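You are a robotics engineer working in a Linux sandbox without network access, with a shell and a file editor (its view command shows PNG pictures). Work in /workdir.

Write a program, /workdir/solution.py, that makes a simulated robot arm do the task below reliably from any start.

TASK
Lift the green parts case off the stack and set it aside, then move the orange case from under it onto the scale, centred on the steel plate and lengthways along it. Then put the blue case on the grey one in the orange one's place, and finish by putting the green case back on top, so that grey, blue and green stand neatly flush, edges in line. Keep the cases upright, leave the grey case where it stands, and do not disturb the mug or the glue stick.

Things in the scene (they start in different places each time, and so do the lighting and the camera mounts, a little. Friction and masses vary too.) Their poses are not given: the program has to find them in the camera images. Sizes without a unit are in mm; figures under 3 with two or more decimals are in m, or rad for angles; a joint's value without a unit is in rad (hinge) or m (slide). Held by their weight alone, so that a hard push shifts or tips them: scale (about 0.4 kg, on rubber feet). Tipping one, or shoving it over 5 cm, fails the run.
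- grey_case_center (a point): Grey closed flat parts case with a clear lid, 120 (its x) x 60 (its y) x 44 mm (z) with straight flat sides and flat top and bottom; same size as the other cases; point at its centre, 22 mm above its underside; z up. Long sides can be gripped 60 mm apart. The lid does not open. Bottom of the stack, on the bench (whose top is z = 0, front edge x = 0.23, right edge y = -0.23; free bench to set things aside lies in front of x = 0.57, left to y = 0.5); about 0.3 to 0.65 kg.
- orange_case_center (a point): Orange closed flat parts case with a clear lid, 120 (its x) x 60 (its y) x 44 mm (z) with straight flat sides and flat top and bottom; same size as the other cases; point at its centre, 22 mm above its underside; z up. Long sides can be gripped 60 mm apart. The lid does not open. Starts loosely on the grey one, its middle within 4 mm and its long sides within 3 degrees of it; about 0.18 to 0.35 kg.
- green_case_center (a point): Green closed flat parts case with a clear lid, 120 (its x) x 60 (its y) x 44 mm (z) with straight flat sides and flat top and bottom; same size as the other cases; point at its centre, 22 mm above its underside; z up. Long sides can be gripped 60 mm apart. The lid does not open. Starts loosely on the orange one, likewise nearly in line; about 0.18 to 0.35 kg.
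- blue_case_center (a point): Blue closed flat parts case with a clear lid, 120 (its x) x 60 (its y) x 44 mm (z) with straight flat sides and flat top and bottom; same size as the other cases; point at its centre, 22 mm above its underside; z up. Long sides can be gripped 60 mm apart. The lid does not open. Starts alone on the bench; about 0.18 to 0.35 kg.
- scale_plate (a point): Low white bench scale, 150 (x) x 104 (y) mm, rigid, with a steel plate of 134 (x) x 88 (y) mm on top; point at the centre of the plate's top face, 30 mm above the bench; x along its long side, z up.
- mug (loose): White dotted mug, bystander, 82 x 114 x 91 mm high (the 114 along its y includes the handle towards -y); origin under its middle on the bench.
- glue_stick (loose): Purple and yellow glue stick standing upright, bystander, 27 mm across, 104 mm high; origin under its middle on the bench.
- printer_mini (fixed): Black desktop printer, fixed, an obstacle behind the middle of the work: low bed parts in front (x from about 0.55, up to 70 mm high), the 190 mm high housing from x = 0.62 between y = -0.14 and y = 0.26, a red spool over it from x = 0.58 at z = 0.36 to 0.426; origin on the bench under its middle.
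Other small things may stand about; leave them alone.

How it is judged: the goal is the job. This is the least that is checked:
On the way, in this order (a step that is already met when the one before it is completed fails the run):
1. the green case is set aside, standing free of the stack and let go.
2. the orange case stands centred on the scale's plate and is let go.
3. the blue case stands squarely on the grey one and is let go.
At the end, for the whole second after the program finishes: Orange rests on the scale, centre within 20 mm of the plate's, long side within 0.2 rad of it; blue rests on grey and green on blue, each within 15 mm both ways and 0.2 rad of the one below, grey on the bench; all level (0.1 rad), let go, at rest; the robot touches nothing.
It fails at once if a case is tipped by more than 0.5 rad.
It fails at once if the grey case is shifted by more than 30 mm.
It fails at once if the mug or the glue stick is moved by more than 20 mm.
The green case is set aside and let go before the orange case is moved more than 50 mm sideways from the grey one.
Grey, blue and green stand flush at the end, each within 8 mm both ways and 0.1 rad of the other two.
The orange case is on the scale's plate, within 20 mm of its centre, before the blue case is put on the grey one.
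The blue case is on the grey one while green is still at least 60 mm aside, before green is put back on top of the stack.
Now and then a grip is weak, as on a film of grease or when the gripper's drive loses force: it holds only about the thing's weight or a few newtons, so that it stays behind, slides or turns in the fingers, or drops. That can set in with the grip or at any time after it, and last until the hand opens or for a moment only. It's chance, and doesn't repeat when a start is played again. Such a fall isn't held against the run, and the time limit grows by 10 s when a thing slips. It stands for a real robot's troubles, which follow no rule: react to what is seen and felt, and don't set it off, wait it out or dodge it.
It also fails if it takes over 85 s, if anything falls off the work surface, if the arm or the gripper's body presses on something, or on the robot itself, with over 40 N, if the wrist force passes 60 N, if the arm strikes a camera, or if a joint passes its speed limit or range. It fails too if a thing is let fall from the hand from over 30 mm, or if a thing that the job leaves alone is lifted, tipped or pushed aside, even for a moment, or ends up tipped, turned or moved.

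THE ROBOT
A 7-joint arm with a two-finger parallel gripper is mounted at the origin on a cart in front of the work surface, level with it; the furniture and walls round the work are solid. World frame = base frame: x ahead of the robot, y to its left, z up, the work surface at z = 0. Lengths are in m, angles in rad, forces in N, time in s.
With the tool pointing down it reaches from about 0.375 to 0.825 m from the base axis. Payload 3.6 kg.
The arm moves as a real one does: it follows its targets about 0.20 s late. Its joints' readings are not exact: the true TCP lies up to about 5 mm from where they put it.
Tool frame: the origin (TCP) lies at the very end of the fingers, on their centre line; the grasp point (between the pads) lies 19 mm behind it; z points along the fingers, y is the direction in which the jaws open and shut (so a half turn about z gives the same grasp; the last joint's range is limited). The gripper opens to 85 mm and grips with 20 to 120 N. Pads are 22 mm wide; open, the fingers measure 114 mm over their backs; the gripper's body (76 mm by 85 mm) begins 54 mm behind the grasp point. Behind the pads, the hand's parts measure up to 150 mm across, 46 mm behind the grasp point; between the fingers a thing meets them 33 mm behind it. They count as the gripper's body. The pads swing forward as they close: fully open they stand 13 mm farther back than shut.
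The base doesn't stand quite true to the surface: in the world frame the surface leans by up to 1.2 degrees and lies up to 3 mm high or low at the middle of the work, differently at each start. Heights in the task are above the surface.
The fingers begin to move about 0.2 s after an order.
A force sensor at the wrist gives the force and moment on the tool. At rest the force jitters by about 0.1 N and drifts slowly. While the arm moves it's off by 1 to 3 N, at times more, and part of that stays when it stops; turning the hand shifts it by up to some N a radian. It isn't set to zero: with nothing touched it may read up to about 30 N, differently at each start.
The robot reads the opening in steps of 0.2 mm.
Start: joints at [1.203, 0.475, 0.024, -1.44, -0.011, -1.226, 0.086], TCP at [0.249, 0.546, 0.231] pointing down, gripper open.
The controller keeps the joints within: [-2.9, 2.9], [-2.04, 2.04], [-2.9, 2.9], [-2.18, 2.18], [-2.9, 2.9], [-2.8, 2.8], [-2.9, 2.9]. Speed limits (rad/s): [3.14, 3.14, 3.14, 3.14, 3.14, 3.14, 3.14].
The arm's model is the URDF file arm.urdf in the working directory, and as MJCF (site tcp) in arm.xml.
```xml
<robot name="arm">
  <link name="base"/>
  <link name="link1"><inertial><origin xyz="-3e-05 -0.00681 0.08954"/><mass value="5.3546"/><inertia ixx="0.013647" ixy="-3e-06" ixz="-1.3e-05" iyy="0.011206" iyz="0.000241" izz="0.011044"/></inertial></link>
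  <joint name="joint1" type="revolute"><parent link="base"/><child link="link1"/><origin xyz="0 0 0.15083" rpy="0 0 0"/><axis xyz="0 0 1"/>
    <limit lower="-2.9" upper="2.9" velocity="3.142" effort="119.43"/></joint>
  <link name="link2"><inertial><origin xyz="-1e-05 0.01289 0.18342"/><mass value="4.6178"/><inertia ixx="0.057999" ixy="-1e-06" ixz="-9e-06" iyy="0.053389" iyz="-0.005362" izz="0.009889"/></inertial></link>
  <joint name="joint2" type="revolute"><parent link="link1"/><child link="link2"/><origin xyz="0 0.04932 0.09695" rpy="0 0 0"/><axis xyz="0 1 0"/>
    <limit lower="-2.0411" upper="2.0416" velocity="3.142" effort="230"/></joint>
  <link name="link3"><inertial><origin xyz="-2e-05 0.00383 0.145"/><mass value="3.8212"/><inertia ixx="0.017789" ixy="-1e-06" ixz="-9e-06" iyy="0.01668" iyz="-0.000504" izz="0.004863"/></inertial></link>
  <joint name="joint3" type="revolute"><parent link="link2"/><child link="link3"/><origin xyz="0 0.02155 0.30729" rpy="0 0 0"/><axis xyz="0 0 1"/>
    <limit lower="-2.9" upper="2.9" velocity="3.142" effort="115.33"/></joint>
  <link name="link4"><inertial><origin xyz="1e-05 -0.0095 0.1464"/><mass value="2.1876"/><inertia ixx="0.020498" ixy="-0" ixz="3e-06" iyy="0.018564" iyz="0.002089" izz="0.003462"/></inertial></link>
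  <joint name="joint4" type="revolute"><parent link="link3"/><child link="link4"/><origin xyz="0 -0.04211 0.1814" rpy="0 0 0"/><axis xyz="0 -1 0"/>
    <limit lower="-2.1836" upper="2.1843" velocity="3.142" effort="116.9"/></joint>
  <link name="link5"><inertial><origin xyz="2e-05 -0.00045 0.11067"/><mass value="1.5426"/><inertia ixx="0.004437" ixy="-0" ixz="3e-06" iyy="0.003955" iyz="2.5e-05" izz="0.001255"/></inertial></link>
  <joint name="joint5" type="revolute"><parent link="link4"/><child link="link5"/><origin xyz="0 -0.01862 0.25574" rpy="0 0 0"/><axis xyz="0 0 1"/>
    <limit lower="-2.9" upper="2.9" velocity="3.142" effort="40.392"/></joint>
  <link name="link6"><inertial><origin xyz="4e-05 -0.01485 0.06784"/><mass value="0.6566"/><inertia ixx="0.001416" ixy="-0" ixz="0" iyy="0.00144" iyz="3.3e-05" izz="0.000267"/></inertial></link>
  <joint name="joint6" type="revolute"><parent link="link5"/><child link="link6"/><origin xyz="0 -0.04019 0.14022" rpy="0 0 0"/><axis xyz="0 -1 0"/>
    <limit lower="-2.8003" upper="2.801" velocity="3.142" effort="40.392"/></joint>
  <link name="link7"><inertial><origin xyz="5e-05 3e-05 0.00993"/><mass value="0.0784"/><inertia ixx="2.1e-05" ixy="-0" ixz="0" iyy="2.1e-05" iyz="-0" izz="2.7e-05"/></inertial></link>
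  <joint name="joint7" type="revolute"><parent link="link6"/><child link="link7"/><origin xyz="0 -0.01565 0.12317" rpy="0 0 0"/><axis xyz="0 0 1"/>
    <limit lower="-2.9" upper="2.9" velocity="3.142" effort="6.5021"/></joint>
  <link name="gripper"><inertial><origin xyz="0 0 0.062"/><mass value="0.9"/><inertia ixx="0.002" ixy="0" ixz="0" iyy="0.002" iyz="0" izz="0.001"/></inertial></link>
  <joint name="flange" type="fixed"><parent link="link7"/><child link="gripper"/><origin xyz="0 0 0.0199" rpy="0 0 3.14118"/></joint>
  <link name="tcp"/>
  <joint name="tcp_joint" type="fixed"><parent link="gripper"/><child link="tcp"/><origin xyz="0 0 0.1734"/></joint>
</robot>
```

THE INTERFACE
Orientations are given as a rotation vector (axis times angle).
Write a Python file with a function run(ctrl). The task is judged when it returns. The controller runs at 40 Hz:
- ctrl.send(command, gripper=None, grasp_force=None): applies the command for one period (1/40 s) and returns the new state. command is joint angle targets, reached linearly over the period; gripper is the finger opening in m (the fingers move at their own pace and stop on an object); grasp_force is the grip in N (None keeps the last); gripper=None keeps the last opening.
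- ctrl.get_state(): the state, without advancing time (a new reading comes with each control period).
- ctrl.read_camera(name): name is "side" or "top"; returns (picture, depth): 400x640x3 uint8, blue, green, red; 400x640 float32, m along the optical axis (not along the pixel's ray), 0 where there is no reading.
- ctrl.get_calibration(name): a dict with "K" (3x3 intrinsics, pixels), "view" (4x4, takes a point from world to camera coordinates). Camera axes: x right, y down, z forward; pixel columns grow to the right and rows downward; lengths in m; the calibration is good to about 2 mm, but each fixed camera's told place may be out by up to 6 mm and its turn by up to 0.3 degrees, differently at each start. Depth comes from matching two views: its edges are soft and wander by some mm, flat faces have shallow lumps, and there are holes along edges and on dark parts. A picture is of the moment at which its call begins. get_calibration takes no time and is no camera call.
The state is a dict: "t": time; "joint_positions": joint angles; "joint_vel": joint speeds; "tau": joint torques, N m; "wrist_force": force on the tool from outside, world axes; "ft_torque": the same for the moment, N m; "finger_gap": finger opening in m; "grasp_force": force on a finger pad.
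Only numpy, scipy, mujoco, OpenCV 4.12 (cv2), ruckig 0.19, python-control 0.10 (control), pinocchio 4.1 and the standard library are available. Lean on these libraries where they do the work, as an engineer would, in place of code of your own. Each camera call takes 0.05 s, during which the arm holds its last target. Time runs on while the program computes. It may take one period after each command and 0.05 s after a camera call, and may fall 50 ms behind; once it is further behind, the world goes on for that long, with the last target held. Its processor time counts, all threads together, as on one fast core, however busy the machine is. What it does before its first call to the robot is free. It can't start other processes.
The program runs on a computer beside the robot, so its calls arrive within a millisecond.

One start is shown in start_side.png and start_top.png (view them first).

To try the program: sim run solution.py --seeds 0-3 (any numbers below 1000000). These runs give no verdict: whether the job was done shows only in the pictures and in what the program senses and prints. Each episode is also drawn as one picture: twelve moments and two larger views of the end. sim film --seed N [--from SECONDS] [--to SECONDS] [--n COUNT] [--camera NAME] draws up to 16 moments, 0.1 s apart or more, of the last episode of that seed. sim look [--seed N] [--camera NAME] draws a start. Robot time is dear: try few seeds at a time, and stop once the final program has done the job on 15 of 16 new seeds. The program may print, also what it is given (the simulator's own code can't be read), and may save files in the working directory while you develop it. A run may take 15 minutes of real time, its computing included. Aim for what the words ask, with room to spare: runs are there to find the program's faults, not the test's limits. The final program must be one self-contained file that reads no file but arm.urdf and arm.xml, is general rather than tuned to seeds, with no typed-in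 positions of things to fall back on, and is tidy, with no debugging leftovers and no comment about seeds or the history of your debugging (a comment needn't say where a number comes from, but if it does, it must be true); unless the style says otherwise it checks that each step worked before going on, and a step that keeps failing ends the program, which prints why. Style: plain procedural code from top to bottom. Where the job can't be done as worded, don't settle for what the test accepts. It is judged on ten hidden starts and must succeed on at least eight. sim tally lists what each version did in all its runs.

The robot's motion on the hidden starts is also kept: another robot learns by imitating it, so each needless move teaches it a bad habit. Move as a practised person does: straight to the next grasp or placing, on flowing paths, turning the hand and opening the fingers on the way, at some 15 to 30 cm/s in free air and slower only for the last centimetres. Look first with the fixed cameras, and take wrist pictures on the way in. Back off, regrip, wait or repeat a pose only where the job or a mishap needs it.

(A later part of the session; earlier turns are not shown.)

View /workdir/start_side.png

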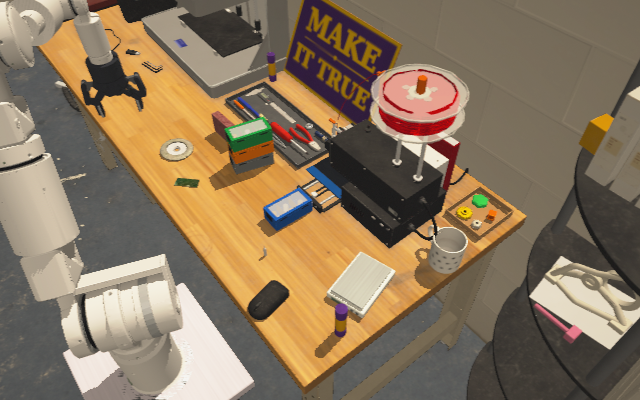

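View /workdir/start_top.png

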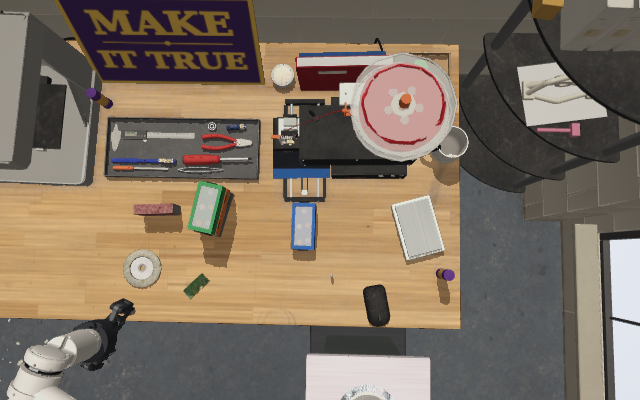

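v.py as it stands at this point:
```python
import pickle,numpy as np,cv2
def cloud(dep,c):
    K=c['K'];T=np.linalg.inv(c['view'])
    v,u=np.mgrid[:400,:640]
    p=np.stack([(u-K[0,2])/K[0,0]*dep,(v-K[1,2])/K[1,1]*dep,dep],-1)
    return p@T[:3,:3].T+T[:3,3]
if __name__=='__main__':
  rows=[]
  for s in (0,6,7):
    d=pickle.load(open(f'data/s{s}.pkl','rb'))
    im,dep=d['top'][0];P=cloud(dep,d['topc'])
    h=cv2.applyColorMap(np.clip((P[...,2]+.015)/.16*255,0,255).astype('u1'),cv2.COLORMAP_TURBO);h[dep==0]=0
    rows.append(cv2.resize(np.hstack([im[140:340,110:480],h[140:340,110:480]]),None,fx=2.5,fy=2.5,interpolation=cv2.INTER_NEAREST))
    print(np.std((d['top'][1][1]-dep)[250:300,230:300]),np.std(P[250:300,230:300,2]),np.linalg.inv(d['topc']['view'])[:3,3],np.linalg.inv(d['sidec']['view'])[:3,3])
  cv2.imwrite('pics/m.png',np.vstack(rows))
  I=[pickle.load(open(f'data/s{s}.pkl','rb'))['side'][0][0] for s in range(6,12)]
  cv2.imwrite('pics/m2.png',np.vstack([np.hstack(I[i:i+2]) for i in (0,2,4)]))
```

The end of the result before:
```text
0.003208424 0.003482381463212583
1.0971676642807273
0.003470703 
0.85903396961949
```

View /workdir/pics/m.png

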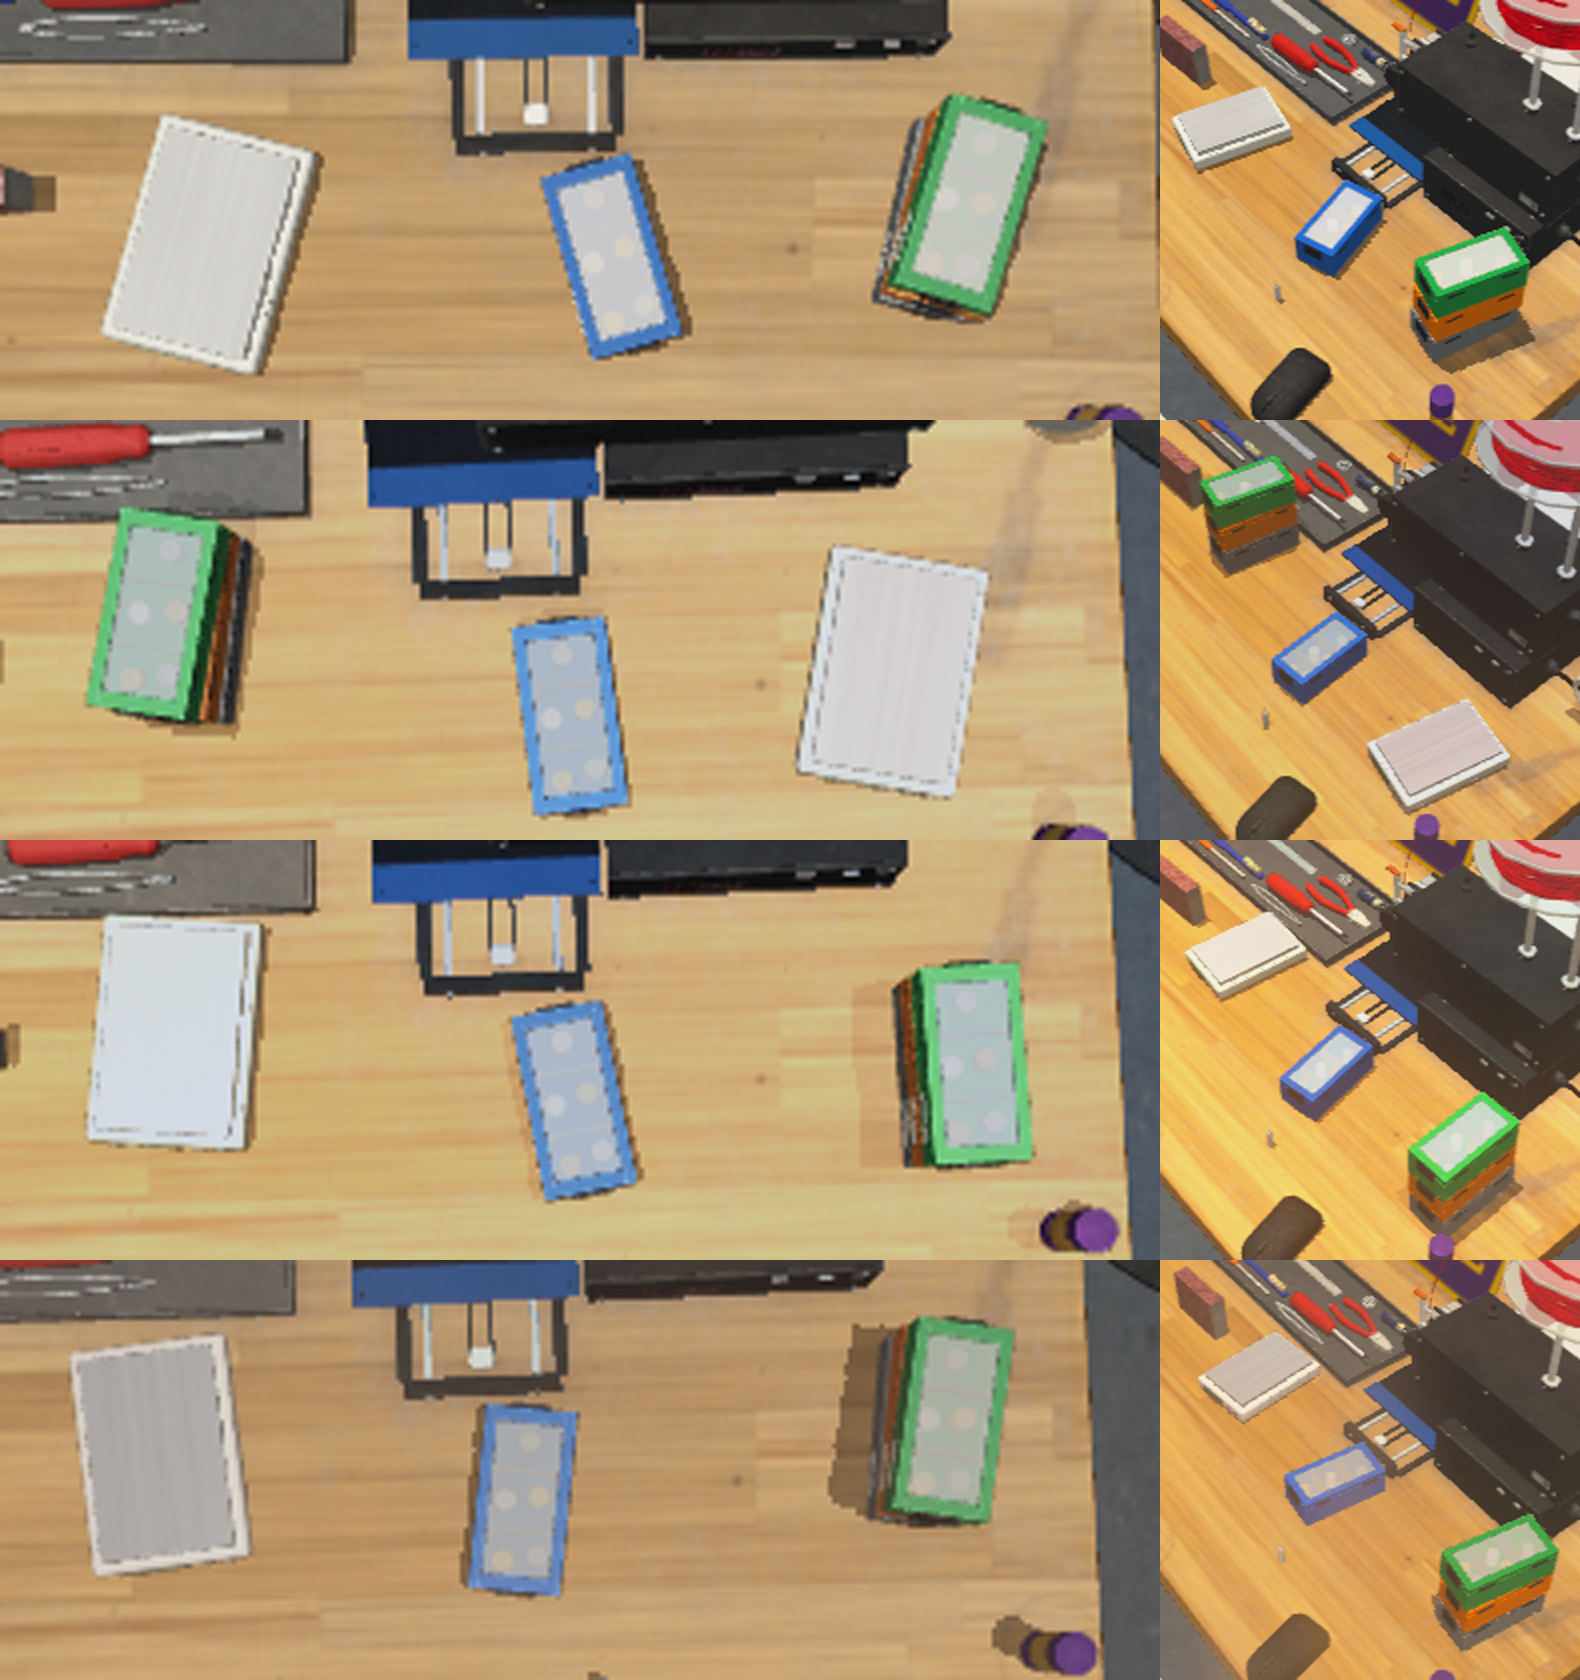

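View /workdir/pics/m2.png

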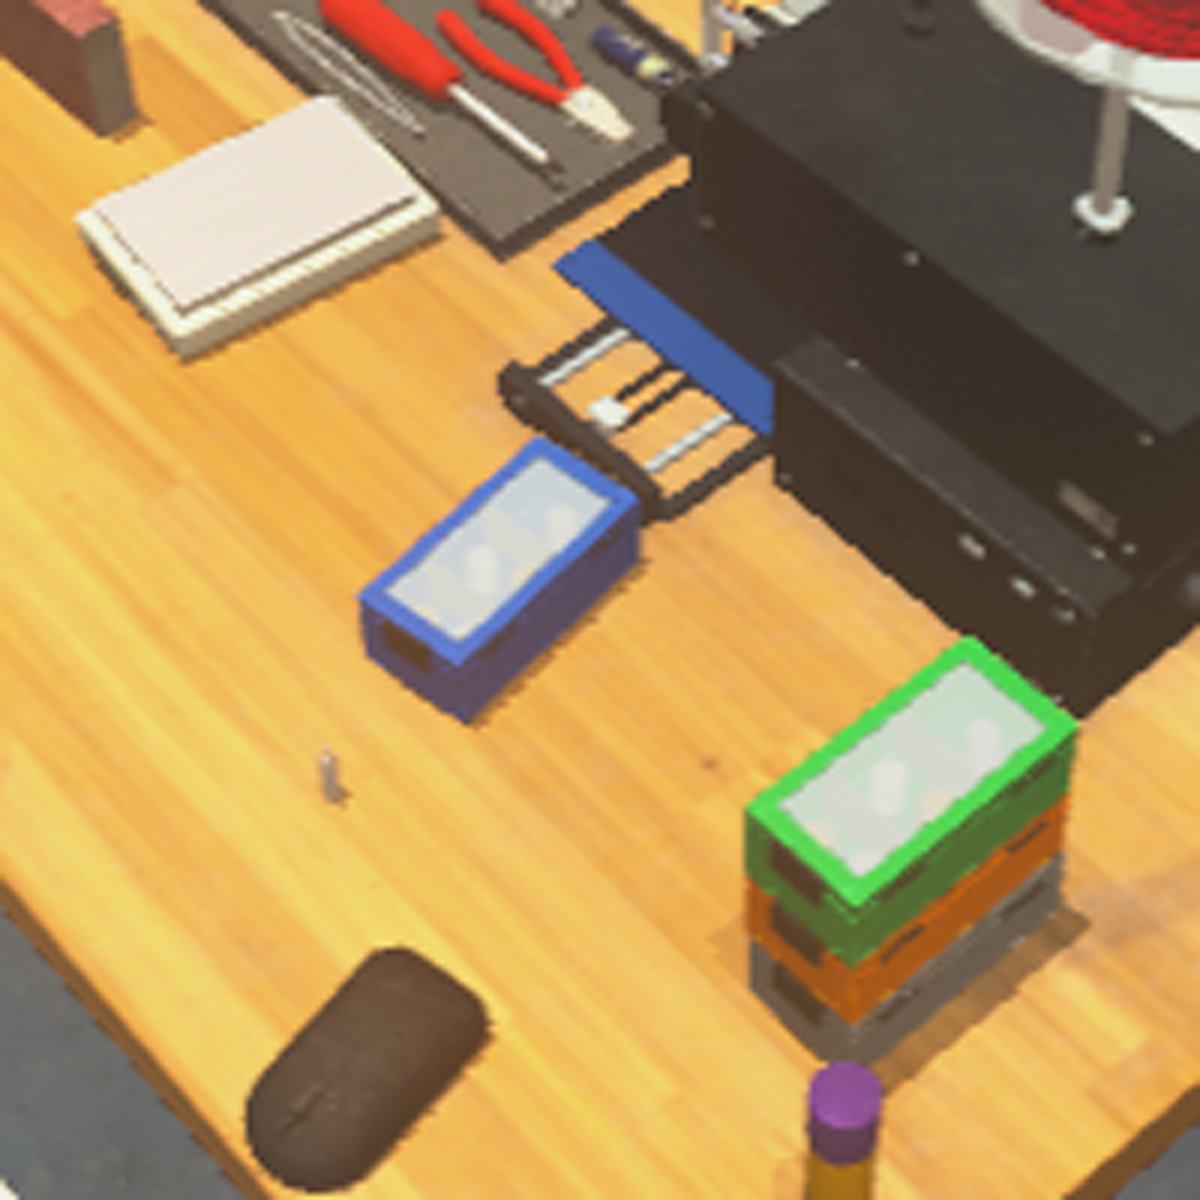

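```bash
cd /workdir; cat > p1.py <<'E'
from v import *
from scipy.optimize import minimize
np.set_printoptions(precision=1,suppress=True,linewidth=200)
def plane(P,dep):
    m=(dep>0)&(P[...,0]>.25)&(P[...,0]<.57)&(P[...,1]>-.21)&(P[...,1]<.55)&(abs(P[...,2])<.025)
    p=P[m];A=np.c_[p[:,:2]-[.45,.15],np.ones(len(p))];k=np.ones(len(p),bool)
    for t in(.012,.008,.007,.007):
        c=np.linalg.lstsq(A[k],p[k,2],rcond=None)[0];k=abs(A@c-p[:,2])<t
    return c
def samp(f,c,p):
    q=(p@c['view'][:3,:3].T+c['view'][:3,3])@c['K'].T
    from scipy.ndimage import map_coordinates
    return map_coordinates(f,[q[...,1]/q[...,2],q[...,0]/q[...,2]],order=1)
def rect(a,b):
    t=np.linspace(-.9,.9,30);u=np.linspace(-.8,.8,14)
    p=np.r_[np.c_[t*a,t*0+b],np.c_[t*a,t*0-b],np.c_[u*0+a,u*b],np.c_[u*0-a,u*b]]
    n=np.r_[[[0,1]]*30,[[0,-1]]*30,[[1,0]]*14,[[-1,0]]*14];return p,n
for s in range(12):
    d=pickle.load(open(f'data/s{s}.pkl','rb'));res={};init={};pl={};ed={}
    for n in('top','side'):
        im,dep=d[n][0];c=d[n+'c'];P=cloud(dep,c);co=plane(P,dep);pl[n]=co
        lift=lambda xy,h:np.concatenate([xy,((xy-[.45,.15])@co[:2]+co[2]+h)[...,None]],-1)
        H=P[...,2]-lift(P[...,:2],0)[...,2]
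        hsv=cv2.cvtColor(im,cv2.COLOR_BGR2HSV);f=im.min(2).astype('f4')
        for name,lo,hi,h in(('g',45,85,.132),('b',98,125,.044)):
            if n=='top':
                m=(hsv[...,0]>lo)&(hsv[...,0]<hi)&(hsv[...,1]>70)&(abs(H-h)<.012)&(P[...,0]<.585)&(dep>0)
                (x,y),(w,l),a=cv2.minAreaRect(P[m][:,:2].astype('f4'));a=np.radians(a+(90 if w<l else 0));a=(a+np.pi/2)%np.pi-np.pi/2
                init[name]=np.array([x*1e3,y*1e3,np.degrees(a),52,22])
            def cost(v,e):
                p,nn=rect(v[3]/1e3,v[4]/1e3);a=np.radians(v[2]);R=np.array([[np.cos(a),np.sin(a)],[-np.sin(a),np.cos(a)]])
                return -(samp(f,c,lift((p-nn*e)@R+v[:2]/1e3,h))-samp(f,c,lift((p+nn*e)@R+v[:2]/1e3,h))).mean()
            v=min([init[name]+[i,j,0,0,0] for i in range(-15,16,3) for j in range(-15,16,3)],key=lambda v:cost(v,.003))
            for e in(.003,.002): r=minimize(cost,v,args=(e,),method='Nelder-Mead',options=dict(initial_simplex=np.r_[[v],v+np.eye(5)],xatol=.02));v=r.x
            res[n+name]=np.r_[v,-r.fun]
        w=(im[...,2].astype('f4')-im[...,0])
        o=np.arange(-.025,.025,.0005)
        e=[]
        for y0,y1 in((-.2,-.08),(.15,.3)):
            g=np.stack(np.meshgrid(.23+o,np.linspace(y0,y1,40)),-1);pr=samp(w,c,lift(g,0)).mean(0);e.append(o[4:-4][np.argmax(pr[8:]-pr[:-8])])
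        g=np.stack(np.meshgrid(-.23+o,np.linspace(.25,.55,40))[::-1],-1);pr=samp(w,c,lift(g,0)).mean(0);e.append(o[4:-4][np.argmax(pr[8:]-pr[:-8])])
        ed[n]=np.array(e)*1e3
    print(s,'plane',pl['top']*1e3,pl['side']*1e3,'edges',ed['top'],ed['side'])
    for k in'gb':print('   ',k,res['top'+k],'side-top',(res['side'+k]-res['top'+k])[:3],res['side'+k][3:])
E
python p1.py
```

```text
0 plane [-1.3 10.8 12.3] [ 0.6 14.4  1.1] edges [-1.5 -0.5 -3. ] [-19. -19.  -3.]
    g [507.5 -90.5 -17.6  49.6  21.8  90.6] side-top [-7.1 -0.4  0.3] [ 50.2  21.9 132.4]
    b [479.8 123.7  16.4  49.7  21.9 107.3] side-top [-8.1  0.7 -0.1] [ 49.5  22.3 130.4]
1 plane [-14.2   0.7  -6.7] [-12.6  -0.9   2.9] edges [-10.5 -10.    0. ] [-13.5 -13.  -11.5]
    g [474.6 150.6  17.4  50.2  22.1  88.6] side-top [  2.8 -14.9  -0.4] [ 49.8  22.3 112. ]
    b [507.8 415.8   1.5  50.3  22.1 105.7] side-top [  2.7 -18.1  -0.4] [ 50.   22.1 109.2]
2 plane [ 8.6 15.6  4.1] [14.5 19.4  3.6] edges [-1.  -0.5 -4. ] [ -9.  -10.    0.5]
    g [473.7 150.  -17.9  49.7  21.8  85.9] side-top [-2.4  3.  -0.2] [ 50.1  21.6 115.2]
    b [501.7 405.6  16.   49.5  21.6  82.7] side-top [-3.2  2.6 -0.3] [ 49.6  22.1 110.4]
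3 plane [19.7  1.1 -6.6] [18.9  0.3 -4.1] edges [ -6.   -6.5 -12.5] [-13.  -12.5  -9.5]
    g [466.7 142.4  -0.5  49.6  22.5  75.8] side-top [ 0.7  0.4 -0.3] [ 50.3  21.9 103.8]
    b [484.6 367.5   0.3  50.3  22.1  88.7] side-top [ 1.1 -1.7  0. ] [50.3 22.  92. ]
4 plane [-11.   -3.3   7.1] [-12.1   1.4  -0.7] edges [-11.   -9.   -1.5] [ -8.  -17.5  -6.5]
    g [531.6 374.3 -10.8  53.7  21.3  56.2] side-top [-2.8  1.1  0.5] [50.2 21.6 73.6]
    b [461.1 131.8   5.5  49.1  21.4  65.6] side-top [ 3.2 -2.   0.1] [50.  21.9 78.9]
5 plane [-3.8 15.7 -2.2] [ 2.4 20.9  5.2] edges [-7.  -5.5 -5. ] [-8.5 -9.5 -6.5]
    g [466.7 164.5  -3.1  49.4  21.2  50.8] side-top [-4.  -1.7 -0.2] [ 49.9  22.2 123.9]
    b [492.5 374.8   0.   50.   21.4  83.1] side-top [-5.1 -1.7  0.5] [ 50.2  21.7 107. ]
6 plane [-10.6   2.2   8. ] [-10.1   6.3   7.1] edges [-4. -5. -8.] [-10.5  -9.5  -3.5]
    g [539.1 -92.5  15.7  54.2  21.2  46.6] side-top [ 7.8  4.8 -0.3] [ 49.9  22.2 116.1]
    b [477.1 136.  -17.5  49.4  21.5  52.8] side-top [ 3.7  4.3 -0.3] [ 50.6  21.7 107.9]
7 plane [12.5 17.1 -0.9] [13.6 18.1  6.5] edges [-2.5 -3.5 -6.5] [-18.5 -19.5  -5. ]
    g [481.8 157.7  -4.1  49.4  21.4  54.7] side-top [-8.6 -1.9 -0.3] [ 50.   21.7 112.4]
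    b [506.7 385.8  17.5  49.8  21.7  79.2] side-top [-9.3 -3.9  0. ] [ 49.1  22.  103. ]
8 plane [-4.1 -2.2  5.6] [-3.1 -3.8 -1.2] edges [-6.5 -6.  -7. ] [ -6.   -5.5 -15. ]
    g [ 480.8 -116.1    1.4   49.2   21.3   58.8] side-top [ 1.3 -7.6 -0. ] [49.8 21.9 98.2]
    b [470.8 127.2   9.6  49.5  21.5  68.9] side-top [ 0.9 -7.2 -0.3] [49.7 21.9 83.3]
9 plane [-14.1  -6.8   6.2] [-13.8  -1.4  -4.6] edges [ 1.5  2.5 -2. ] [ -9.5 -11.    0.5]
    g [478.4 149.5  -0.3  54.   21.1  51.9] side-top [-6.4  4.7  0.3] [50.1 21.9 81.4]
    b [500.8 390.1  10.   49.3  21.4  74.2] side-top [-13.3   6.2   0.2] [49.8 21.8 76.9]
10 plane [-6.3 14.2  0.5] [-15.7  11.7  10.4] edges [-6.  -5.5 -3.5] [-18.  -18.5  -0.5]
    g [ 512.4 -118.1  -10.1   49.7   21.7   59. ] side-top [-5.3  2.1 -0.1] [49.7 21.6 71.7]
    b [474.1 149.9  -7.3  49.6  21.7  59.2] side-top [-6.1  0.3  0.1] [50.1 21.9 43.4]
11 plane [ 4.5 -6.9 -8.2] [ 8.5 -4.4 -2.5] edges [-13.5 -13.5  -8. ] [-11.5 -13.   -3. ]
    g [455.9 145.9   5.9  47.3  22.   83.5] side-top [13.   5.2  0.3] [50.1 21.9 94.8]
    b [514.  363.   -9.5  50.2  22.  110.2] side-top [9.2 4.8 0.1] [50.5 21.7 88.3]
```

```bash
cd /workdir; cat > v3.py <<'E'
from v import *
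rows=[]
for s,p in((4,(.5316,.3743,.137)),(9,(.478,.1495,.138)),(11,(.456,.146,.124)),(6,(.477,.136,.05))):
    d=pickle.load(open(f'data/s{s}.pkl','rb'));c=d['topc'];q=c['K']@(c['view']@np.r_[p,1])[:3];u,v=(q[:2]/q[2]).astype(int)
    a=d['top'][0][0][v-33:v+33,u-25:u+25];y=cv2.cvtColor(a,cv2.COLOR_BGR2YCrCb)
    g=lambda x:cv2.cvtColor(cv2.normalize(x,None,0,255,cv2.NORM_MINMAX),8)
    rows.append(np.vstack([a,g(y[...,0].copy()),g(y[...,1].copy())]))
cv2.imwrite('pics/m.png',cv2.resize(np.hstack(rows),None,fx=7,fy=7,interpolation=0))
E
python v3.py
```

View /workdir/pics/m.png

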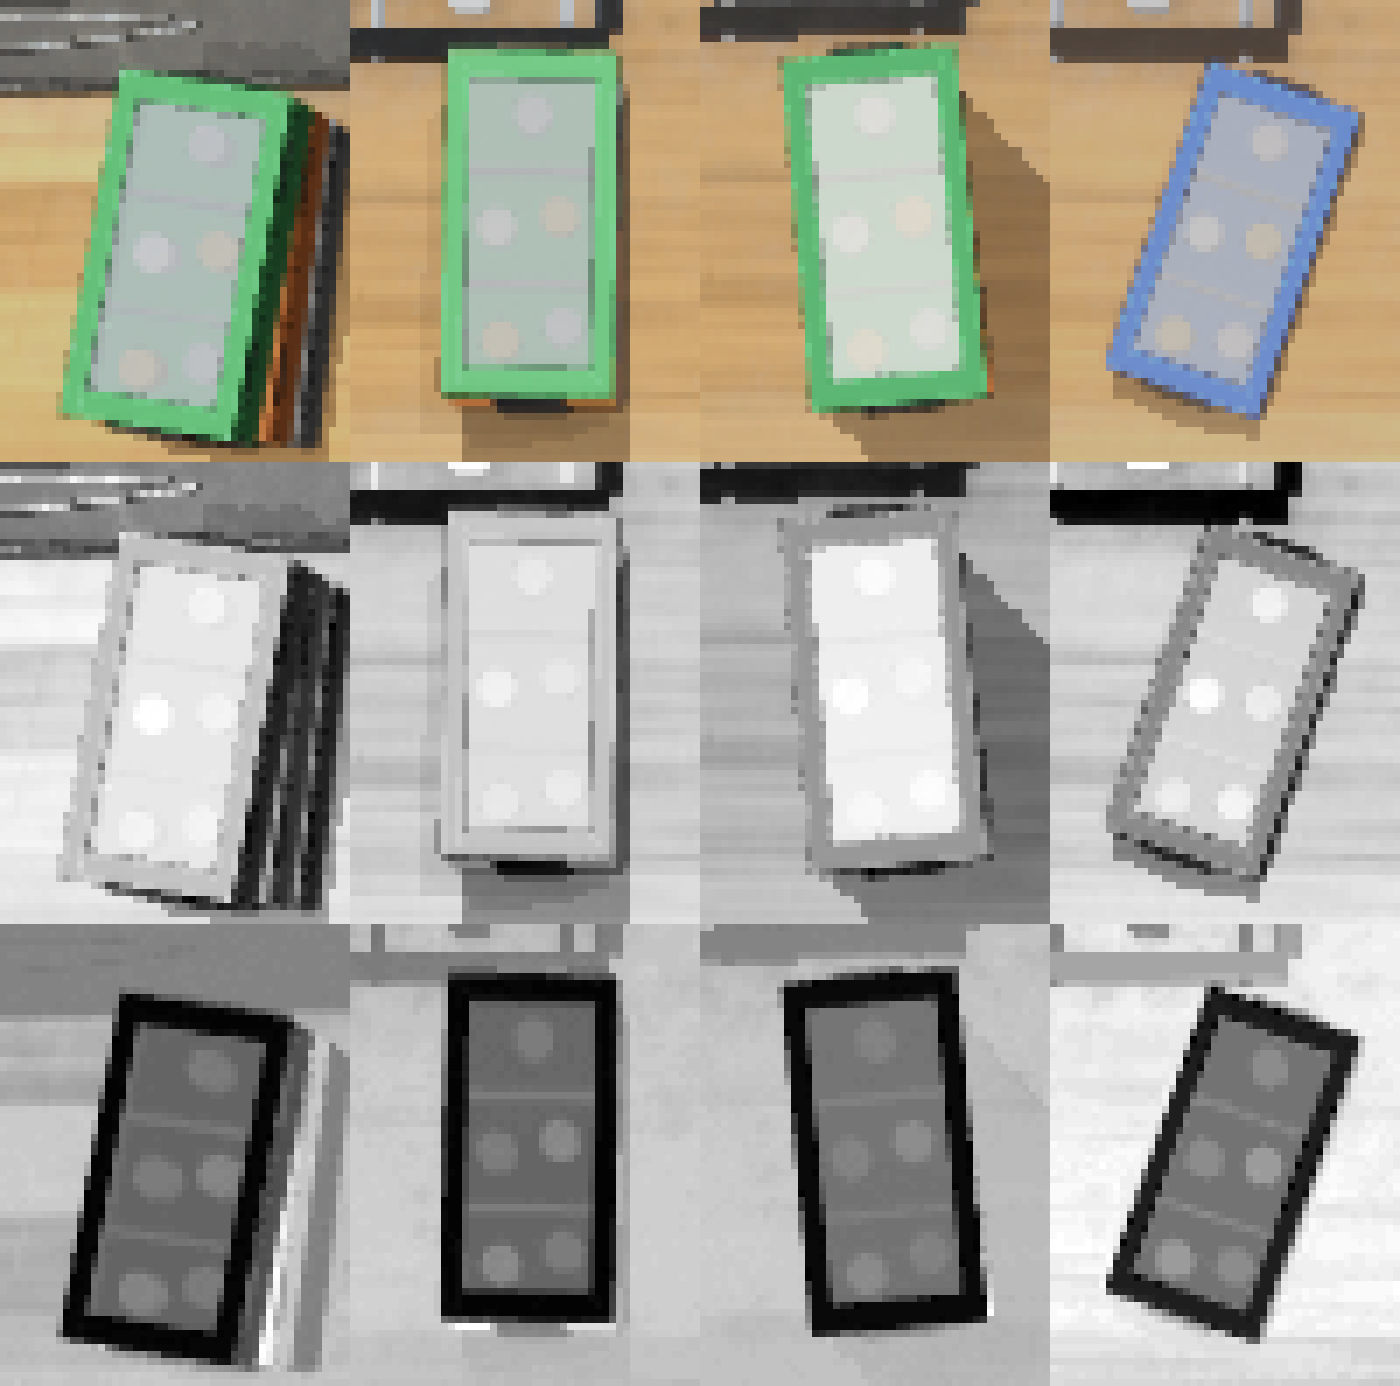

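```bash
cd /workdir; cat > vis.py <<'E'
import cv2
import mujoco
import numpy as np
from scipy.ndimage import gaussian_filter1d
from scipy.spatial.transform import Rotation

cv2.setNumThreads(1)

CAMERAS = ("top", "side")
CASE = np.array([0.120, 0.060, 0.044])
HEIGHT = CASE[2]
LID = np.array([0.100, 0.044])
SCALE = np.array([0.150, 0.104])
PLATE_HEIGHT = 0.030
BENCH_LOW, BENCH_HIGH = np.array([0.23, -0.23]), np.array([0.57, 0.50])
TINT = {"green": (0, 1, -1), "blue": (1, 0, -1), "orange": (-0.3, -0.7, 1), "grey": (0, -0.5, -0.5)}


def make_pose(position, yaw=0.0):
    pose = np.eye(4)
    pose[:2, :2] = [[np.cos(yaw), -np.sin(yaw)], [np.sin(yaw), np.cos(yaw)]]
    pose[:3, 3] = position
    return pose

def yaw_of(pose):
    return np.arctan2(pose[1, 0], pose[0, 0])

def half_turn(angle):
    return (angle + np.pi / 2) % np.pi - np.pi / 2

def transform(pose, points):
    return points @ pose[:3, :3].T + pose[:3, 3]

def point_cloud(depth, K, view, step=1):
    rows, cols = np.mgrid[:depth.shape[0]:step, :depth.shape[1]:step].astype(np.float32)
    z = depth[::step, ::step]
    points = np.dstack([(cols - K[0, 2]) / K[0, 0] * z, (rows - K[1, 2]) / K[1, 1] * z, z])
    return cv2.transform(points, np.linalg.inv(view)[:3])

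def fit_bench(points):
    points = points.reshape(-1, 3)
    points = points[np.all((points[:, :2] > BENCH_LOW + 0.02) & (points[:, :2] < BENCH_HIGH), axis=1) & (abs(points[:, 2]) < 0.03)]
    basis = np.c_[points[:, :2], np.ones(len(points))]
    plane = np.array([0, 0, np.median(points[:, 2])])
    for band in (0.015, 0.009, 0.007, 0.007):
        near = abs(basis @ plane - points[:, 2]) < band
        plane = np.linalg.lstsq(basis[near], points[near, 2], rcond=None)[0]
    return plane

def bench_pose(plane):
    pose = make_pose([0, 0, plane[2]])
    pose[:3, :3] = Rotation.from_rotvec([plane[1], -plane[0], 0]).as_matrix()
    return pose

def outline(size, grow):
    a, b = size[:2] / 2
    along, across = np.linspace(-0.92, 0.92, 18) * a, np.linspace(-0.82, 0.82, 10) * b
    return np.array([(x, s * (b + grow), 0) for s in (1, -1) for x in along]
                    + [(s * (a + grow), y, 0) for s in (1, -1) for y in across])

def sample(image, camera, points):
    pixels = transform(camera["K"] @ camera["view"][:3], points).astype(np.float32)
    return cv2.remap(image, pixels[..., :2] / pixels[..., 2:], None, cv2.INTER_LINEAR)

def fit_case(shot, name, guess, reach=0.014):
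    tint = cv2.transform(shot["picture"].astype(np.float32), np.array([TINT[name]], np.float32))
    pose = guess
    for span, n, e in ((reach, 9, .003), (.003, 5, .002), (.001, 5, .002)):
        g = np.linspace(-span, span, n)
        steps = np.stack(np.meshgrid(g, g, np.linspace(-1,1,5)*min(span*14,.08)), -1).reshape(-1, 3)
        pts = np.r_[outline(LID, e), outline(CASE, -e), outline(LID, -e), outline(CASE, e)]
        R = Rotation.from_euler("z", steps[:, 2:]).as_matrix()
        moved = pts @ R.transpose(0, 2, 1) + (steps * [1, 1, 0])[:, None]
        on, off = np.split(sample(tint, shot, transform(pose, moved)), 2, axis=1)
        sc = np.tanh((on - off) / 60)
        k = sc.sum(1).argmax()
        pose = pose @ make_pose([*steps[k, :2], 0], steps[k, 2])
    return pose, np.mean(sc[k] > .3)

def find_patch(shot, name):
    hue, sat, val = cv2.split(cv2.cvtColor(shot["picture"], cv2.COLOR_BGR2HSV))
    cloud = point_cloud(cv2.medianBlur(shot["depth"], 5), shot["K"], shot["view"])
    z = cloud[..., 2]
    mask = {"green": (hue > 45) & (hue < 88) & (sat > 65), "blue": (hue > 96) & (hue < 128) & (sat > 65),
            "scale": (sat < 55) & (val > 100) & (z < .045)}[name] & (z > .008) & (z < .16)
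    size = SCALE if name == "scale" else CASE[:2]
    n, lab, st, _ = cv2.connectedComponentsWithStats(cv2.morphologyEx(mask.astype(np.uint8), cv2.MORPH_CLOSE, np.ones((3, 3))))
    eye = np.linalg.inv(shot["view"])[:3, 3]
    best, res = .04, None
    for k in np.flatnonzero(st[1:, 4] > 150) + 1:
        p = cloud[(lab == k) & mask]
        h = np.percentile(p[:, 2], 70)
        p = eye + (p - eye) * ((h - eye[2]) / (p[:, 2:] - eye[2]))
        c, (w, l), a = cv2.minAreaRect(p[:, :2].astype(np.float32))
        err = abs(max(w, l) - size[0]) + abs(min(w, l) - size[1])
        if err < best:
            best, res = err, make_pose([*c, h], half_turn(np.radians(a + 90 * (w < l))))
    return res

def survey(ctrl):
    shots = {}
    for n in CAMERAS:
        p, d = ctrl.read_camera(n); c = ctrl.get_calibration(n)
        pl = fit_bench(point_cloud(d, c["K"], c["view"], 2))
        shots[n] = dict(picture=p, depth=d, K=c["K"], view=c["view"] @ bench_pose(pl), plane=pl)
    W = bench_pose(np.mean([s["plane"] for s in shots.values()], 0))
    P = {}
    for name, h in (("green", 3 * HEIGHT), ("blue", HEIGHT), ("scale", .03)):
        P[name] = find_patch(shots["top"], name); P[name][2, 3] = h
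        if name != "scale": P[name], q = fit_case(shots["top"], name, P[name])
    g2, q = fit_case(shots["side"], "green", P["green"], .02)
    half = make_pose((g2 - P["green"])[:3, 3] / 2)
    shots["side"]["view"] = shots["side"]["view"] @ half
    shots["top"]["view"] = shots["top"]["view"] @ np.linalg.inv(half)
    return shots, W, {k: half @ v for k, v in P.items()}
E
cat > t1.py <<'E'
from vis import *
import pickle,time
np.set_printoptions(precision=1,suppress=True,linewidth=200)
class C:
    def __init__(s,d): s.d=d
    def read_camera(s,n): return s.d[n][0]
    def get_calibration(s,n): return s.d[n+'c']
f=lambda p:np.r_[p[:3,3]*1e3,np.degrees(yaw_of(p))]
for s in range(12):
    t=time.time();sh,W,P=survey(C(pickle.load(open(f'data/s{s}.pkl','rb'))));t=time.time()-t
    b,q=fit_case(sh['side'],'blue',P['blue'])
    print(s,[f(p) for p in P.values()],f(b)-f(P['blue']),round(q,2),round(t,2))
E
python t1.py
cp vis.py proto.py; cat >> proto.py <<'E'

import pickle
M=mujoco.MjModel.from_xml_path("arm.xml");D=mujoco.MjData(M)
DOWN=np.diag([1.,-1,-1,1])
def fk(q):
    D.qpos[:]=q;mujoco.mj_kinematics(M,D);T=make_pose(D.site_xpos[0]);T[:3,:3]=D.site_xmat[0].reshape(3,3);return T
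def ik(T,q):
    q=q.copy();J=np.zeros((6,7));free=[0,1,3,4,5,6]
    for _ in range(3):
        c=fk(q);mujoco.mj_comPos(M,D);mujoco.mj_jacSite(M,D,J[:3],J[3:],0)
        e=np.r_[(T-c)[:3,3],Rotation.from_matrix(T[:3,:3]@c[:3,:3].T).as_rotvec()]
        q[free]+=np.linalg.solve(J[:,free],e)
    return q
def run(ctrl):
    shots,W,P=survey(ctrl);L=[];I=[]
    S=dict(q=ctrl.get_state()['joint_positions'].copy())
    hand=lambda q:np.linalg.inv(W)@fk(q)@DOWN
    T=hand(S['q']);S['x']=np.r_[T[:3,3],yaw_of(T)];print(S['x'])
    def send(x,g=None,tag=''):
        S['x']=x;S['q']=ik(W@make_pose(x[:3],x[3])@DOWN,S['q']);s=ctrl.send(S['q'],g,30);L.append((tag,x.copy(),hand(s['joint_positions']),s));return s
    def go(x,v=.2,tag='go'):
        a=S['x'];x=np.array(x);n=int(max(.6,np.linalg.norm((x-a)[:3])/v,abs(x-a)[3])*40)
        for t in np.arange(1,n+1)/n: send(a+(x-a)*(t**3*(10-15*t+6*t*t)),None,tag)
    def wait(t,g=None,tag='wait'):
        for _ in range(int(t*40)):send(S['x'],g,tag)
    def snap(tag): I.append((tag,L[-1][2],{n:ctrl.read_camera(n) for n in CAMERAS}))
    def xy(p,dz=0):
        y=yaw_of(p);return np.r_[p[:2,3],p[2,3]-.036+dz,y+np.pi*round((S['x'][3]-(1.2 if not L else 0)-y)/np.pi)]
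    g=P['green'];aside=make_pose([.35,.27,.044],yaw_of(g))
    for nm,a,da,b,db in(('green',g,0,aside,0),('orange',g,-.044,P['scale'],.044),('blue',P['blue'],0,g,-.044),('green',aside,0,g,0)):
        a=xy(a,da);go(np.r_[a[:2],.17,a[3]]);snap(nm+' above');go(a,.1);wait(.4);wait(1.,0.,'close');snap(nm+' gripped')
        b=xy(b,db);go(np.r_[a[:2],.125,a[3]],.1,'lift');go(np.r_[b[:2],.125,b[3]],tag='carry');go(b+[0,0,.008,0],.1,'lower');wait(.4);snap(nm+' hover')
        f0=L[-1][3]['wrist_force'][2]
        for _ in range(100):
            if send(S['x']-[0,0,.0002,0],None,'touch')['wrist_force'][2]-f0>5:break
        wait(.5,None,'touched');snap(nm+' down');wait(.9,.085,'open');snap(nm+' open');go(np.r_[b[:2],.17,b[3]],.12)
    go(S['x']+[-.05,.25,.03,0]);wait(.4);snap('green end')
    pickle.dump((shots,W,P,L,I),open('data/proto.pkl','wb'))
E
sim run proto.py --seeds 0
```

```text
0 [array([504.1, -88.7, 132. , -17.6]), array([476.6, 124.7,  44. ,  16.2]), array([483.7, 381. ,  30. , -14.5])] [-1.6  0.1  0.   0.4] 1.0 0.1
1 [array([474.4, 143.5, 132. ,  17.3]), array([508.8, 408.5,  44. ,   1.2]), array([ 510.9, -146.6,   30. ,   -3.4])] [ 0.1 -3.   0.   0. ] 1.0 0.07
2 [array([474.1, 154.1, 132. , -17.7]), array([501.8, 409. ,  44. ,  16.2]), array([ 487.9, -111.8,   30. ,  -15. ])] [-1.6 -1.5  0.  -0.4] 1.0 0.07
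3 [array([469.8, 143.2, 132. ,  -0.7]), array([485.7, 367.7,  44. ,   0.3]), array([ 528.6, -145.1,   30. ,  -11.5])] [ 0.5 -2.   0.   0. ] 1.0 0.07
4 [array([526.8, 375.6, 132. , -10.4]), array([461.7, 132.3,  44. ,   5.5]), array([483.1, -74.5,  30. , -11.6])] [ 1.3 -2.9  0.   0. ] 1.0 0.07
5 [array([464.6, 166. , 132. ,  -3. ]), array([491.2, 375.2,  44. ,   0.7]), array([ 485.1, -125.4,   30. ,   10.1])] [-2.  -0.5  0.  -0.8] 1.0 0.07
6 [array([544.3, -88.9, 132. ,  15.5]), array([478.3, 138.7,  44. , -17.6]), array([511.9, 404.6,  30. , -14.9])] [ 0.5 -0.2  0.   0. ] 1.0 0.07
7 [array([479.4, 159.7, 132. ,  -4.3]), array([503.5, 386.1,  44. ,  17.6]), array([530.8, -84.3,  30. ,   0.9])] [-0.8 -2.4  0.  -0.4] 1.0 0.07
8 [array([ 480.9, -120.1,  132. ,    1.5]), array([471.5, 123.6,  44. ,   9.6]), array([530. , 380.4,  30. ,  -5.2])] [-0.6  0.4  0.  -0.4] 1.0 0.07
9 [array([476.2, 151.6, 132. ,  -0.2]), array([494.9, 393. ,  44. ,   9.8]), array([513.9, -91.9,  30. ,   0.6])] [-2.2  1.1  0.   0.4] 1.0 0.07
10 [array([ 508.6, -115.4,  132. ,  -10.3]), array([470.8, 152. ,  44. ,  -7.1]), array([507.6, 389.1,  30. ,   6.3])] [-0.3 -2.5  0.   0. ] 1.0 0.07
11 [array([464.8, 148.2, 132. ,   6. ]), array([519.9, 365.8,  44. ,  -8.9]), array([523.6, -90.1,  30. ,  10.4])] [-1.1 -0.3  0.   0. ] 1.0 0.08
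seed 0: stopped at 55.94 s: the program stopped with an error, or used up its computing time (55.94 s, 0.07 s of it while the program computed)
  peaks (forces smoothed over 0.04 s; joint_speed as a share of its limit): {'wrist_N': 22.66, 'joint_speed': 0.42}
  printed:
    Traceback (most recent call last):
      File "/workdir/proto.py", line 153, in run
        pickle.dump((shots,W,P,L,I),open('data/proto.pkl','wb'))
        ~~~~~~~~~~~^^^^^^^^^^^^^^^^^^^^^^^^^^^^^^^^^^^^^^^^^^^^^
    OSError: [Errno 27] File too large
    [0.24516977 0.54924312 0.21797208 1.1495502 ]
seed 0 drawn, picture: /workdir/pics/film_13_0.png
1 run
```

View /workdir/pics/film_13_0.png

```bash
cd /workdir; ls -la data/proto.pkl . ; sim tally | tail
```

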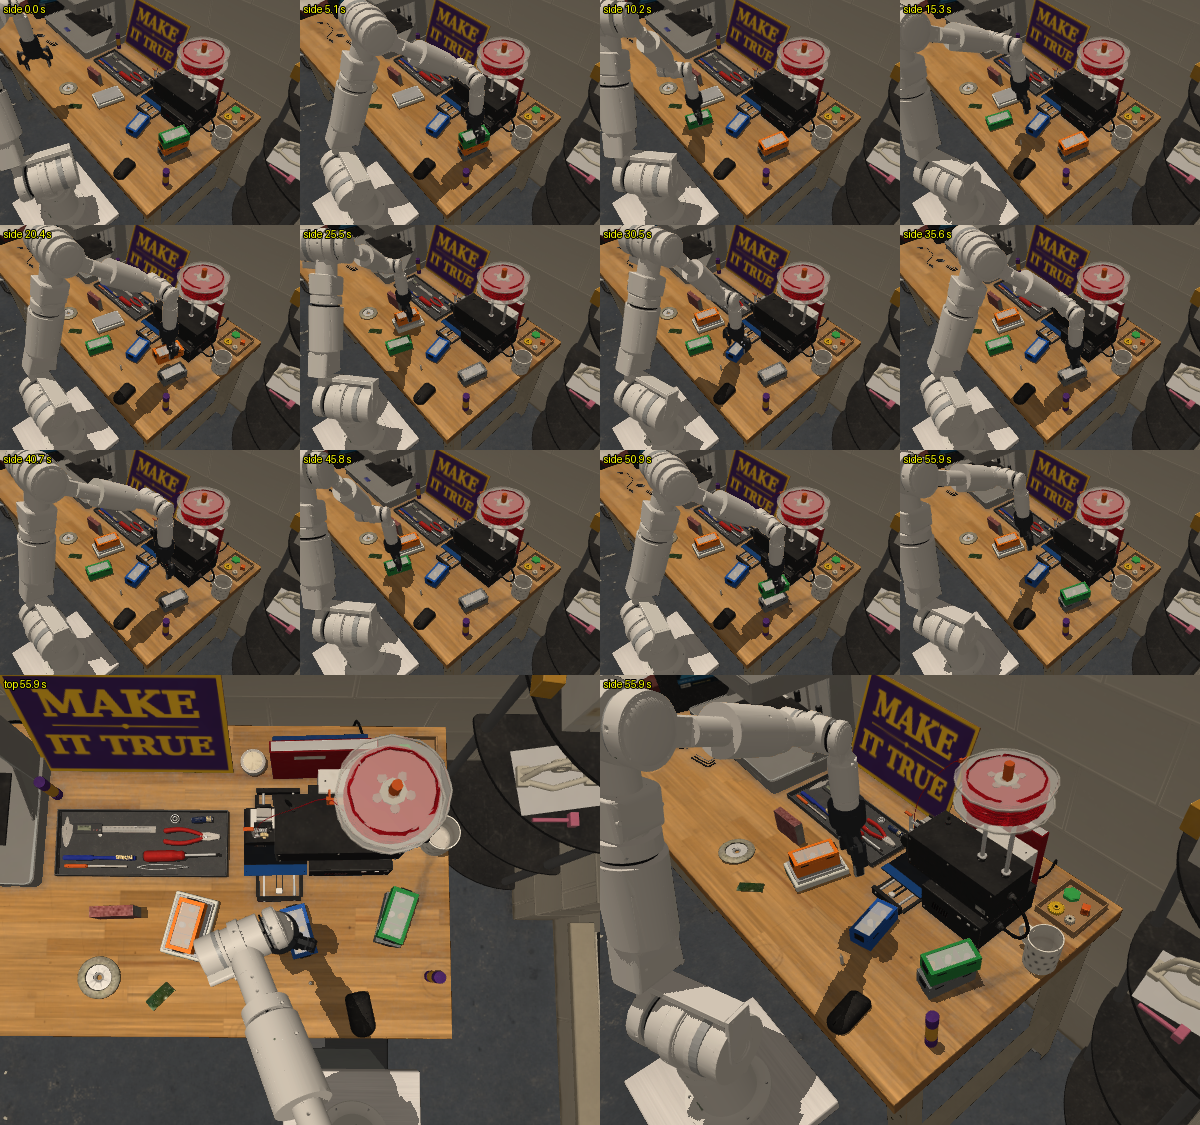

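```text
-rw-r--r-- 1 agent agent 67108864 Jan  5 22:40 data/proto.pkl

.:
total 736
drwxr-xr-x  4 agent agent   4096 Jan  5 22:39 .
drwxr-xr-x 23 root  root    4096 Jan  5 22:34 ..
-rw-r--r--  1 agent agent   3479 Jan  1  1970 arm.urdf
-rw-r--r--  1 agent agent   2422 Jan  1  1970 arm.xml
-rw-r--r--  1 agent agent    318 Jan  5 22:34 cap.py
drwxr-xr-x  2 agent agent   4096 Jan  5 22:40 data
-rw-r--r--  1 agent agent   2863 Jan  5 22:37 p1.py
drwxr-xr-x  2 agent agent   4096 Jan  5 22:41 pics
-rw-r--r--  1 agent agent   7511 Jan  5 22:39 proto.py
-rw-r--r--  1 agent agent 369211 Jan  1  1970 start_side.png
-rw-r--r--  1 agent agent 314682 Jan  1  1970 start_top.png
-rw-r--r--  1 agent agent    518 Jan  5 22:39 t1.py
-rw-r--r--  1 agent agent    975 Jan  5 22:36 v.py
-rw-r--r--  1 agent agent    846 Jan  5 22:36 v2.py
-rw-r--r--  1 agent agent    558 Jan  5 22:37 v3.py
-rw-r--r--  1 agent agent   5211 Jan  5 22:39 vis.py
version 1, cap.py: 12 runs, on seeds 0-11; peak wrist force 1 N, highest fall 0 mm, largest shift of a thing to be left alone 0 mm
version 2, proto.py: 1 runs, on seeds 0; peak wrist force 23 N, highest fall 18 mm, largest shift of a thing to be left alone 7 mm
The program as it stands hasn't run.
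```

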